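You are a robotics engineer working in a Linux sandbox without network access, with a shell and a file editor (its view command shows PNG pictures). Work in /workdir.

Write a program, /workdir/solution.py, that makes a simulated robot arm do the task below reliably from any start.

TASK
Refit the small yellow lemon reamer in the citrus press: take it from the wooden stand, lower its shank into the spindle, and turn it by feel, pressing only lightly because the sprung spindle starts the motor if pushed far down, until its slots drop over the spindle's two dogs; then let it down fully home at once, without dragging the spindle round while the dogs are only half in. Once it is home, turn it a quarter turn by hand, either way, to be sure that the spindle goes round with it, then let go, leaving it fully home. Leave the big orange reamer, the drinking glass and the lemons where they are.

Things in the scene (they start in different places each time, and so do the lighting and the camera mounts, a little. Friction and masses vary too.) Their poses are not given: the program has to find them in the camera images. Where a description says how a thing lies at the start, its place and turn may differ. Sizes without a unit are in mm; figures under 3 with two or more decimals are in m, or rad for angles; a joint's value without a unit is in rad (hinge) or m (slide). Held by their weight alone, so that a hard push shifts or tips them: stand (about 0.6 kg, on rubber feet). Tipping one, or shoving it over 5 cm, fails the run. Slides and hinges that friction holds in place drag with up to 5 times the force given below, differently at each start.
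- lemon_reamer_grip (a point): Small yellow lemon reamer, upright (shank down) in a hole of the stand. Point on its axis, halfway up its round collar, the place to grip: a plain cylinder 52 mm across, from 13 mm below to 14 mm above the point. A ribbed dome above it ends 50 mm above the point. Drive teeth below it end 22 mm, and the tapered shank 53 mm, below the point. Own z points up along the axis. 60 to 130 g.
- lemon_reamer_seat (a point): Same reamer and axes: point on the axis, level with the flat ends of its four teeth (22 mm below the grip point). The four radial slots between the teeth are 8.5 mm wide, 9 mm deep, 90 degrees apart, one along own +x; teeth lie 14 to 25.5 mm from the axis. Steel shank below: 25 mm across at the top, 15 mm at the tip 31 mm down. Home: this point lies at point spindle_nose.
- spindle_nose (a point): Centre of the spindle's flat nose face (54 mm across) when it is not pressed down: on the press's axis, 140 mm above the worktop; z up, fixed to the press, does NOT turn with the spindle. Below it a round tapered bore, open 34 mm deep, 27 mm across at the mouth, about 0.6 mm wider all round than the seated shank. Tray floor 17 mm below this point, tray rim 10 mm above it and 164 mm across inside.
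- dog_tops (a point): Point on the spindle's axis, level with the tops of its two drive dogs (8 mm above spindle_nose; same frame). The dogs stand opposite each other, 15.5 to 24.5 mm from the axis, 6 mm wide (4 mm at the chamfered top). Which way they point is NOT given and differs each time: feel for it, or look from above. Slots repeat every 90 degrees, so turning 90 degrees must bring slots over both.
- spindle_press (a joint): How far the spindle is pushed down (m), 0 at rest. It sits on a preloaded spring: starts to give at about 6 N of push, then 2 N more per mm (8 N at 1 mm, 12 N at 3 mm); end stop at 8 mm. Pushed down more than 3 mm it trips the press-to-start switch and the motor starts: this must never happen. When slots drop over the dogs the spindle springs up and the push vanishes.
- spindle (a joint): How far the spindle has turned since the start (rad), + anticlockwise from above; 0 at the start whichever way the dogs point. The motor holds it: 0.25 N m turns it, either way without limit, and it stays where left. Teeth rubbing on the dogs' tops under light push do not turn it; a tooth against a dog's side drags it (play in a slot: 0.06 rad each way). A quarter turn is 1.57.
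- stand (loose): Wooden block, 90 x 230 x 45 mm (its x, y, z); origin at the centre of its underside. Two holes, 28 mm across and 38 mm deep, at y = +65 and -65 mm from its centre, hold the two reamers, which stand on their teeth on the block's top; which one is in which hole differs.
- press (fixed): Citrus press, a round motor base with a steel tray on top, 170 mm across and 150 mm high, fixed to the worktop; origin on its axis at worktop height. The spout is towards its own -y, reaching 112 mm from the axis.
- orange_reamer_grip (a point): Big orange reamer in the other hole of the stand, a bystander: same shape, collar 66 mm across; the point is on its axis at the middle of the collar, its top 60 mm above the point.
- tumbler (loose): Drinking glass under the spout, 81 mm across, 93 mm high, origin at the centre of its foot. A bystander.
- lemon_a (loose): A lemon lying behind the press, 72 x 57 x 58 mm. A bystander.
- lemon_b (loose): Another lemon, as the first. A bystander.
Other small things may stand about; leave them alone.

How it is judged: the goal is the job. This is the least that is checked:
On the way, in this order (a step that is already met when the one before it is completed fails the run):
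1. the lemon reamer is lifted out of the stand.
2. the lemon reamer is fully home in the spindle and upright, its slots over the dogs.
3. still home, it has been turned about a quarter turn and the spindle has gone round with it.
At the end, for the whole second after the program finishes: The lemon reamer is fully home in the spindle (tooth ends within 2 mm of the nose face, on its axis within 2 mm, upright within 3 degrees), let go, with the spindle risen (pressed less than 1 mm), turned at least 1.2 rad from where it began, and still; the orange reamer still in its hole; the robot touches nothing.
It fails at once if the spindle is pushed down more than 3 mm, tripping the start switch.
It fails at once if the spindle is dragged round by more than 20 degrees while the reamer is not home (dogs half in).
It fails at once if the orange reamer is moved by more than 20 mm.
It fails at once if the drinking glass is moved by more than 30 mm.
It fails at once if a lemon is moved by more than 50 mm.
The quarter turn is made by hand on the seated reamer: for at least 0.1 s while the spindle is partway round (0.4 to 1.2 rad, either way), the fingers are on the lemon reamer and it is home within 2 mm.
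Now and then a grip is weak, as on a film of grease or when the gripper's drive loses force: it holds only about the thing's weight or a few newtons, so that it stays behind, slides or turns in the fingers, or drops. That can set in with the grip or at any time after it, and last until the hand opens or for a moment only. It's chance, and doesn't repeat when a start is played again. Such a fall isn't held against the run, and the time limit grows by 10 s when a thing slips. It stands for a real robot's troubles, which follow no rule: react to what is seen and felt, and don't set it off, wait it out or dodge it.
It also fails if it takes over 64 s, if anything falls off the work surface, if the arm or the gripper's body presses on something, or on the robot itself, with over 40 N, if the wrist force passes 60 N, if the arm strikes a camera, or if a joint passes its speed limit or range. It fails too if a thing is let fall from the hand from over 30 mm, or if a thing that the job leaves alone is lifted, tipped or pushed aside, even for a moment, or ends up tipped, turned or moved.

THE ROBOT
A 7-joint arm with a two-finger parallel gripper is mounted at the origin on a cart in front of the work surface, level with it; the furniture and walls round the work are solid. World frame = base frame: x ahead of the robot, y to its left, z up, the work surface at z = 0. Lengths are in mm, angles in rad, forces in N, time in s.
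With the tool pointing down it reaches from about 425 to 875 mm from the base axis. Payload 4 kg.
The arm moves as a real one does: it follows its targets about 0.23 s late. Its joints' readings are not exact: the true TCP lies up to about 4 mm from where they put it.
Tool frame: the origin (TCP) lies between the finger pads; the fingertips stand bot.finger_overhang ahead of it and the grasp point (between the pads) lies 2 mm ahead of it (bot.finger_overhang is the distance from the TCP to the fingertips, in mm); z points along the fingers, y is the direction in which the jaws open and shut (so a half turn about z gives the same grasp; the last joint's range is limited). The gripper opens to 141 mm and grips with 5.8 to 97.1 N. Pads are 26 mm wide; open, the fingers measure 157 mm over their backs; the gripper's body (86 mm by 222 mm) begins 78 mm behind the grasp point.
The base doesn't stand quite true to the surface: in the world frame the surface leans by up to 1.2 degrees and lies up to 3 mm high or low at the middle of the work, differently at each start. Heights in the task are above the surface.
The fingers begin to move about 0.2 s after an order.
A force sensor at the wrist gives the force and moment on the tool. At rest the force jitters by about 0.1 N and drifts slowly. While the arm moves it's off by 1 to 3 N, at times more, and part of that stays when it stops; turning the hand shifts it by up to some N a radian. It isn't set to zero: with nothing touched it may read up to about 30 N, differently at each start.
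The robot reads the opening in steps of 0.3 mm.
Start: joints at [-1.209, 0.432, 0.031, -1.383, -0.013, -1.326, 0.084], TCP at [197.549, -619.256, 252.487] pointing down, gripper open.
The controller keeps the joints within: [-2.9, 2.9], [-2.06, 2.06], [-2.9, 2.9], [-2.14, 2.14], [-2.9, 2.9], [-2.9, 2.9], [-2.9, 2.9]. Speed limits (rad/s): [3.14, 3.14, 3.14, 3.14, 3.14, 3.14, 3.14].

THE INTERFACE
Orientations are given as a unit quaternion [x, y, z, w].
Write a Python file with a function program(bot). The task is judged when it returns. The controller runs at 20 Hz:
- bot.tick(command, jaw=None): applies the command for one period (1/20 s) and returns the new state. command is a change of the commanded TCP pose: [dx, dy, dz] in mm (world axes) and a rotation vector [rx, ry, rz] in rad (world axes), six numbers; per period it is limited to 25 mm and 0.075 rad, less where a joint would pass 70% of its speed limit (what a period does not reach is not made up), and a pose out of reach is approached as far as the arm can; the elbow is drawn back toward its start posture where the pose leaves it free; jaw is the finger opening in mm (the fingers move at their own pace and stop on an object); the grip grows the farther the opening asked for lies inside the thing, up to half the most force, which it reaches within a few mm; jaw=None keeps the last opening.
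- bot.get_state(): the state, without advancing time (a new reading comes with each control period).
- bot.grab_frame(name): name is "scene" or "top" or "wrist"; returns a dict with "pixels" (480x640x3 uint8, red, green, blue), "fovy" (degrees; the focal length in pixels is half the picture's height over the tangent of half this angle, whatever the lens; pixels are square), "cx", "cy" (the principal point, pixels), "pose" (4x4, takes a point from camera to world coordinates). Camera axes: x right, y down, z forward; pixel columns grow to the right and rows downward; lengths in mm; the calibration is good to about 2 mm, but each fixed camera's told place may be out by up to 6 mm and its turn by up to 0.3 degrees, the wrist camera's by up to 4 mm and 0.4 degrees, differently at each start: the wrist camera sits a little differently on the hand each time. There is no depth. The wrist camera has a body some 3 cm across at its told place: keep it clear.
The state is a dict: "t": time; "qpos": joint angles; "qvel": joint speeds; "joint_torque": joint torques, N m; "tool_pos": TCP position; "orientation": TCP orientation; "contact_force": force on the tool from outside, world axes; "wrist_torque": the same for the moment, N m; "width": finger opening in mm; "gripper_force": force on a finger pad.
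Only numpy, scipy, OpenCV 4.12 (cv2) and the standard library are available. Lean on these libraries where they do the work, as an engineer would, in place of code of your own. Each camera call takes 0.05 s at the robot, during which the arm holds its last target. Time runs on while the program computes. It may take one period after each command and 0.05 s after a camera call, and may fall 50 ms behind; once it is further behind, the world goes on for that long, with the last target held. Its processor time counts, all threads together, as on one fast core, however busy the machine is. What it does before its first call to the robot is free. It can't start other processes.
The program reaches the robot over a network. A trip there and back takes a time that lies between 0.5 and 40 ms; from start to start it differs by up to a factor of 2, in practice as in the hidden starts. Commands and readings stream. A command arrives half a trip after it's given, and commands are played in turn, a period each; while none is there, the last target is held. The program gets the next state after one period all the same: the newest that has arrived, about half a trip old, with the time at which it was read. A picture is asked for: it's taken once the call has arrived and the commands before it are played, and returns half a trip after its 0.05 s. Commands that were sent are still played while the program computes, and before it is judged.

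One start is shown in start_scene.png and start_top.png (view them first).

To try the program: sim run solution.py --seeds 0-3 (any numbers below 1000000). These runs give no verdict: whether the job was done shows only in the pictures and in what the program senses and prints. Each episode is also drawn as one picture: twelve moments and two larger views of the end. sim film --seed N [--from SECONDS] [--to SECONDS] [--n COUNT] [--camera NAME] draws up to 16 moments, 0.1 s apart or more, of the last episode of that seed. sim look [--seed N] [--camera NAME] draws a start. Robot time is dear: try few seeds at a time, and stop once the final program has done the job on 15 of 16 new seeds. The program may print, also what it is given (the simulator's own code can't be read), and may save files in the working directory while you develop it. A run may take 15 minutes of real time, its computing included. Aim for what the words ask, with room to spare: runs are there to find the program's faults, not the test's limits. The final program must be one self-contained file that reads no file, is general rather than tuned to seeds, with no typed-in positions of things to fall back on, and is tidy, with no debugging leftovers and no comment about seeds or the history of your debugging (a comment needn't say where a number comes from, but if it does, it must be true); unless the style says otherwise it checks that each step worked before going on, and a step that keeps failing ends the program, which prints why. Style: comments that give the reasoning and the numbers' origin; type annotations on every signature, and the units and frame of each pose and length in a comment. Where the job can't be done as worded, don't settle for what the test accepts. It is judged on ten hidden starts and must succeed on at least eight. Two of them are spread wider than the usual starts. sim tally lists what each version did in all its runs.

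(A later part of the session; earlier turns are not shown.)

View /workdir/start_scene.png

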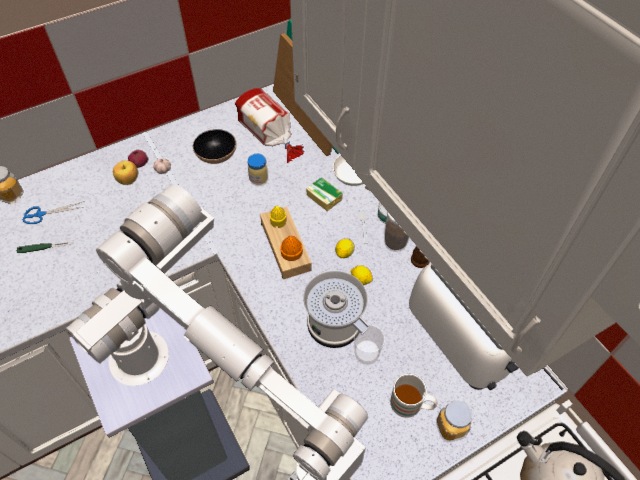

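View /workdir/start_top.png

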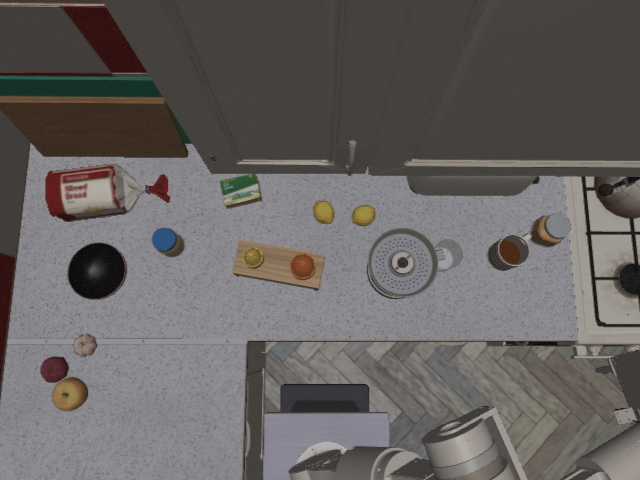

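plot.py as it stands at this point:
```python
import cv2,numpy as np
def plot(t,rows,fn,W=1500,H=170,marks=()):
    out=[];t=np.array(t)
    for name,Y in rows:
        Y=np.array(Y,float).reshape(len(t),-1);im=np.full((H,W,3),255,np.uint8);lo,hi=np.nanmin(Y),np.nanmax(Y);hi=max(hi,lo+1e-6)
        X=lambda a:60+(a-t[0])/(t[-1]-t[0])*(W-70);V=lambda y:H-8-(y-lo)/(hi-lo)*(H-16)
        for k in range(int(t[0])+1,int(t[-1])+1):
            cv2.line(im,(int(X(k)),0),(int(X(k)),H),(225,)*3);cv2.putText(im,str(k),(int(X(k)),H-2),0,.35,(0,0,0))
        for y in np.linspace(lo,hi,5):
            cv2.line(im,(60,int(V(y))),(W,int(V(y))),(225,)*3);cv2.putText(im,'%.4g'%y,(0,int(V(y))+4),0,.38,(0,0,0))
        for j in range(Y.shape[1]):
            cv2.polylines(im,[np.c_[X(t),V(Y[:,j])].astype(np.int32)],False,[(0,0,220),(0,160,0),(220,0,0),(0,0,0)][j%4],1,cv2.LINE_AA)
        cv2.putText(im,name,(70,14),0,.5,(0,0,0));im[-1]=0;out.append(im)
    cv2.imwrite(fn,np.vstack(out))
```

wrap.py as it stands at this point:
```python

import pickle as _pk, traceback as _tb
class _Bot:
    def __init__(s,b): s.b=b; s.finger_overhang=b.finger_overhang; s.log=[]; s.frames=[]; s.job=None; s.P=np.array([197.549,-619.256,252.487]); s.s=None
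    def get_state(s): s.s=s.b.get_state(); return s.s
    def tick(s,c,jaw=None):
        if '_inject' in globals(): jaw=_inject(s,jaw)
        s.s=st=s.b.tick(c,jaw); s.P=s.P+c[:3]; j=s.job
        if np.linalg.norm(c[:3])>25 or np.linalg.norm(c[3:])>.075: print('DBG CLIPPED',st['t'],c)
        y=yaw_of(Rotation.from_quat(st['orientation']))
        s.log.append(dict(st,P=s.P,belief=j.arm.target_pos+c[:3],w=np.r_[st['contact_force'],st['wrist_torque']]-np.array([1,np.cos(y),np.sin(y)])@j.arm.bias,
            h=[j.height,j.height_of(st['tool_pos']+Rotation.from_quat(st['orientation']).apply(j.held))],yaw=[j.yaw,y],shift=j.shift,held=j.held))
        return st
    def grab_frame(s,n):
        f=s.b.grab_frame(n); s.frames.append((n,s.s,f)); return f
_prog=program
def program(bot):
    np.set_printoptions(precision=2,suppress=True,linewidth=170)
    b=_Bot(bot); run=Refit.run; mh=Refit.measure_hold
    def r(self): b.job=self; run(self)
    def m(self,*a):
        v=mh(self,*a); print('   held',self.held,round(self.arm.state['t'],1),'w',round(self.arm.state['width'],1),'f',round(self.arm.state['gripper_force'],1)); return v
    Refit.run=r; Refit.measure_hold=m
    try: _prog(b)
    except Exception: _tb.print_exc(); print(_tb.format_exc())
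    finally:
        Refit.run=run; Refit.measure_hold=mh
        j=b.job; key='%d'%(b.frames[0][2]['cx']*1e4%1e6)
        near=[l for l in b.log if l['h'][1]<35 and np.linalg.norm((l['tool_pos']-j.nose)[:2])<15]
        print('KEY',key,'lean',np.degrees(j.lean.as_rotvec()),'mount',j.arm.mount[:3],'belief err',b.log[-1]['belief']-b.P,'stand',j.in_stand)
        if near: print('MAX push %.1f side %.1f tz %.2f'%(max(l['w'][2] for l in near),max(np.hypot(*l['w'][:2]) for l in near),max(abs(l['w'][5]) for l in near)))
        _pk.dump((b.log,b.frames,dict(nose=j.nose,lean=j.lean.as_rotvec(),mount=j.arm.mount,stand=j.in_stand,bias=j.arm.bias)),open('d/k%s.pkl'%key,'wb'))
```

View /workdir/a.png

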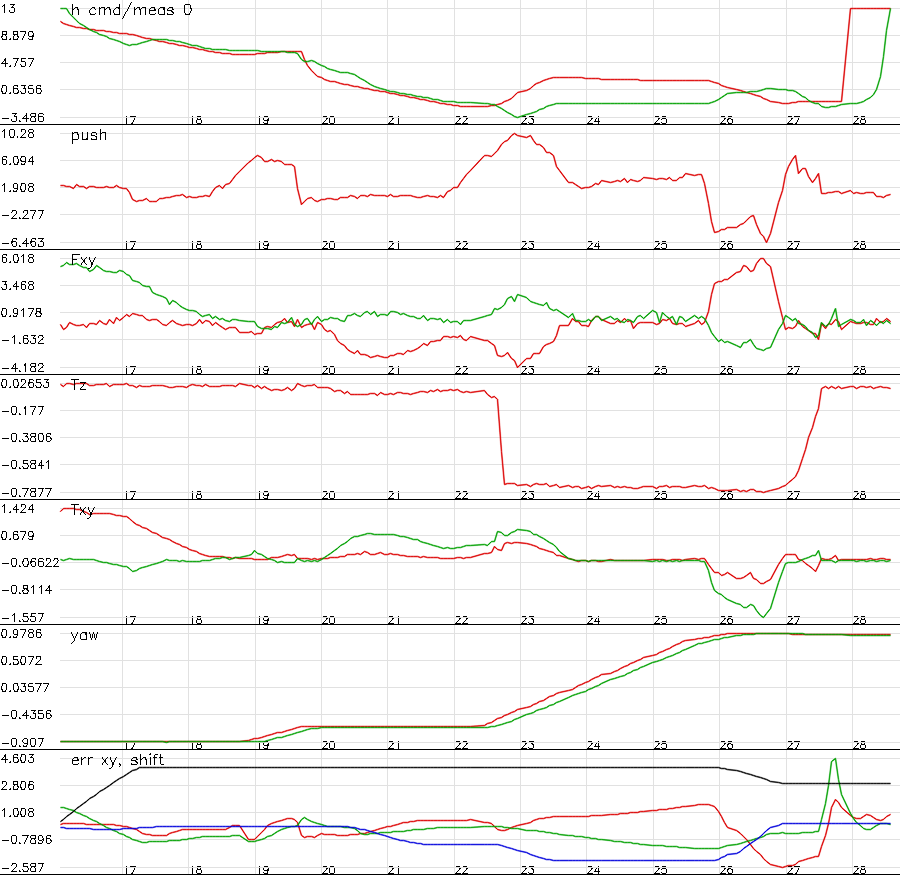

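```bash
cd /workdir; sed -i "s/b.frames\[0\]\[2\]\['cx'\]\*1e4/b.frames[0][2]['pose'][0,3]*1e4/" wrap.py; cat > kin.py <<'E'
import numpy as np,pickle
from scipy.spatial.transform import Rotation as R
from scipy.optimize import least_squares
from plot import plot
np.set_printoptions(precision=3,suppress=True,linewidth=170)
l1=pickle.load(open('d/e1.pkl','rb'))[0];l2=pickle.load(open('d/e2.pkl','rb'))[0]
AX=np.array([[0,0,1],[0,1,0],[0,0,1],[0,-1,0],[0,0,1],[0,-1,0],[0,0,1.]])
def fk(q,x,jac=False):
    q=np.atleast_2d(q);r=R.identity(len(q));p=np.zeros((len(q),3));A=[];O=[]
    for i in range(7):
        p=p+r.apply(x[3*i:3*i+3]);A.append(r.apply(AX[i]));O.append(p);r=r*R.from_rotvec(q[:,i:i+1]*AX[i])
    p=p+r.apply(x[21:24]);r=r*R.from_rotvec(x[24:27])
    if jac: return p[0],r[0],np.array([np.r_[np.cross(a[0],p[0]-o[0])/1e3,a[0]] for a,o in zip(A,O)]).T
    return p,r
S=[l[2] for l in l1+l2][::4];q=np.array([s['qpos'] for s in S]);P=np.array([s['tool_pos'] for s in S]);Q=R.from_quat([s['orientation'] for s in S])
def res(x):
    p,r=fk(q,x);return np.r_[(p-P).ravel(),300*(r*Q.inv()).as_rotvec().ravel(),1e-4*x]
x0=np.zeros(27);x0[24:]=(fk(q,x0)[1][0].inv()*Q[0]).as_rotvec()
r=least_squares(res,x0);X=r.x;print(r.fun.std(),X.reshape(-1,3))
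def run(log,off,fn):
    # target joints: same elbow swivel as the (lead-shifted) reading
    t=np.array([l[2]['t'] for l in log]);q=np.array([l[2]['qpos'] for l in log]);qt=[]
    for i,l in enumerate(log):
        a=q[min(i+4,len(q)-1)].copy()
        for k in range(3):
            p,r,J=fk(a,X,True);a+=np.linalg.pinv(J)@np.r_[(l[0]+off-p)/1e3,(R.from_quat(l[1])*D*r.inv()).as_rotvec()]
        qt.append(a)
    qt=np.array(qt);e=q[4:]-qt[:-4];tau=np.array([l[2]['joint_torque'] for l in log])[4:];v=np.array([l[2]['qvel'] for l in log])[4:]
    rows=[]
    for j in (0,1,3): rows+=[(f'e{j+1} mrad / v*100',np.c_[(e[:,j]*1e3).clip(-8,8),(v[:,j]*100).clip(-8,8)]),(f'tau{j+1}',tau[:,j])]
    plot(t[4:],rows,fn,H=150)
D=(R.from_rotvec([-.001,-.005,-.004])*R.from_quat([0.8087,-0.5882,-0.0022,-0.0022])).inv()*fk(np.array([-1.209, 0.432, 0.031, -1.383, -0.013, -1.326, 0.084]),X)[1][0]
run(l2[280:],0,'b.png')
D=(R.from_quat([0.8087,-0.5882,-0.0022,-0.0022])).inv()*fk(np.array([-1.209, 0.432, 0.031, -1.383, -0.013, -1.326, 0.084]),X)[1][0]
run(l1,np.array([197.549,-619.256,252.487])-[201.1443,-617.9393,249.1269],'a.png')
E
python3 kin.py
```

View /workdir/a.png

View /workdir/b.png

```text
0.0012282834411079485 [[ -0.      0.    121.39 ]
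 [ -0.     36.265 121.39 ]
 [  0.     36.265 256.585]
 [ -0.    -33.87  256.585]
 [ -0.    -33.87  221.96 ]
 [  0.    -26.325 221.96 ]
 [ -0.    -26.325 173.875]
 [ -0.     -0.    173.875]
 [ -0.     -0.     -3.142]]
```

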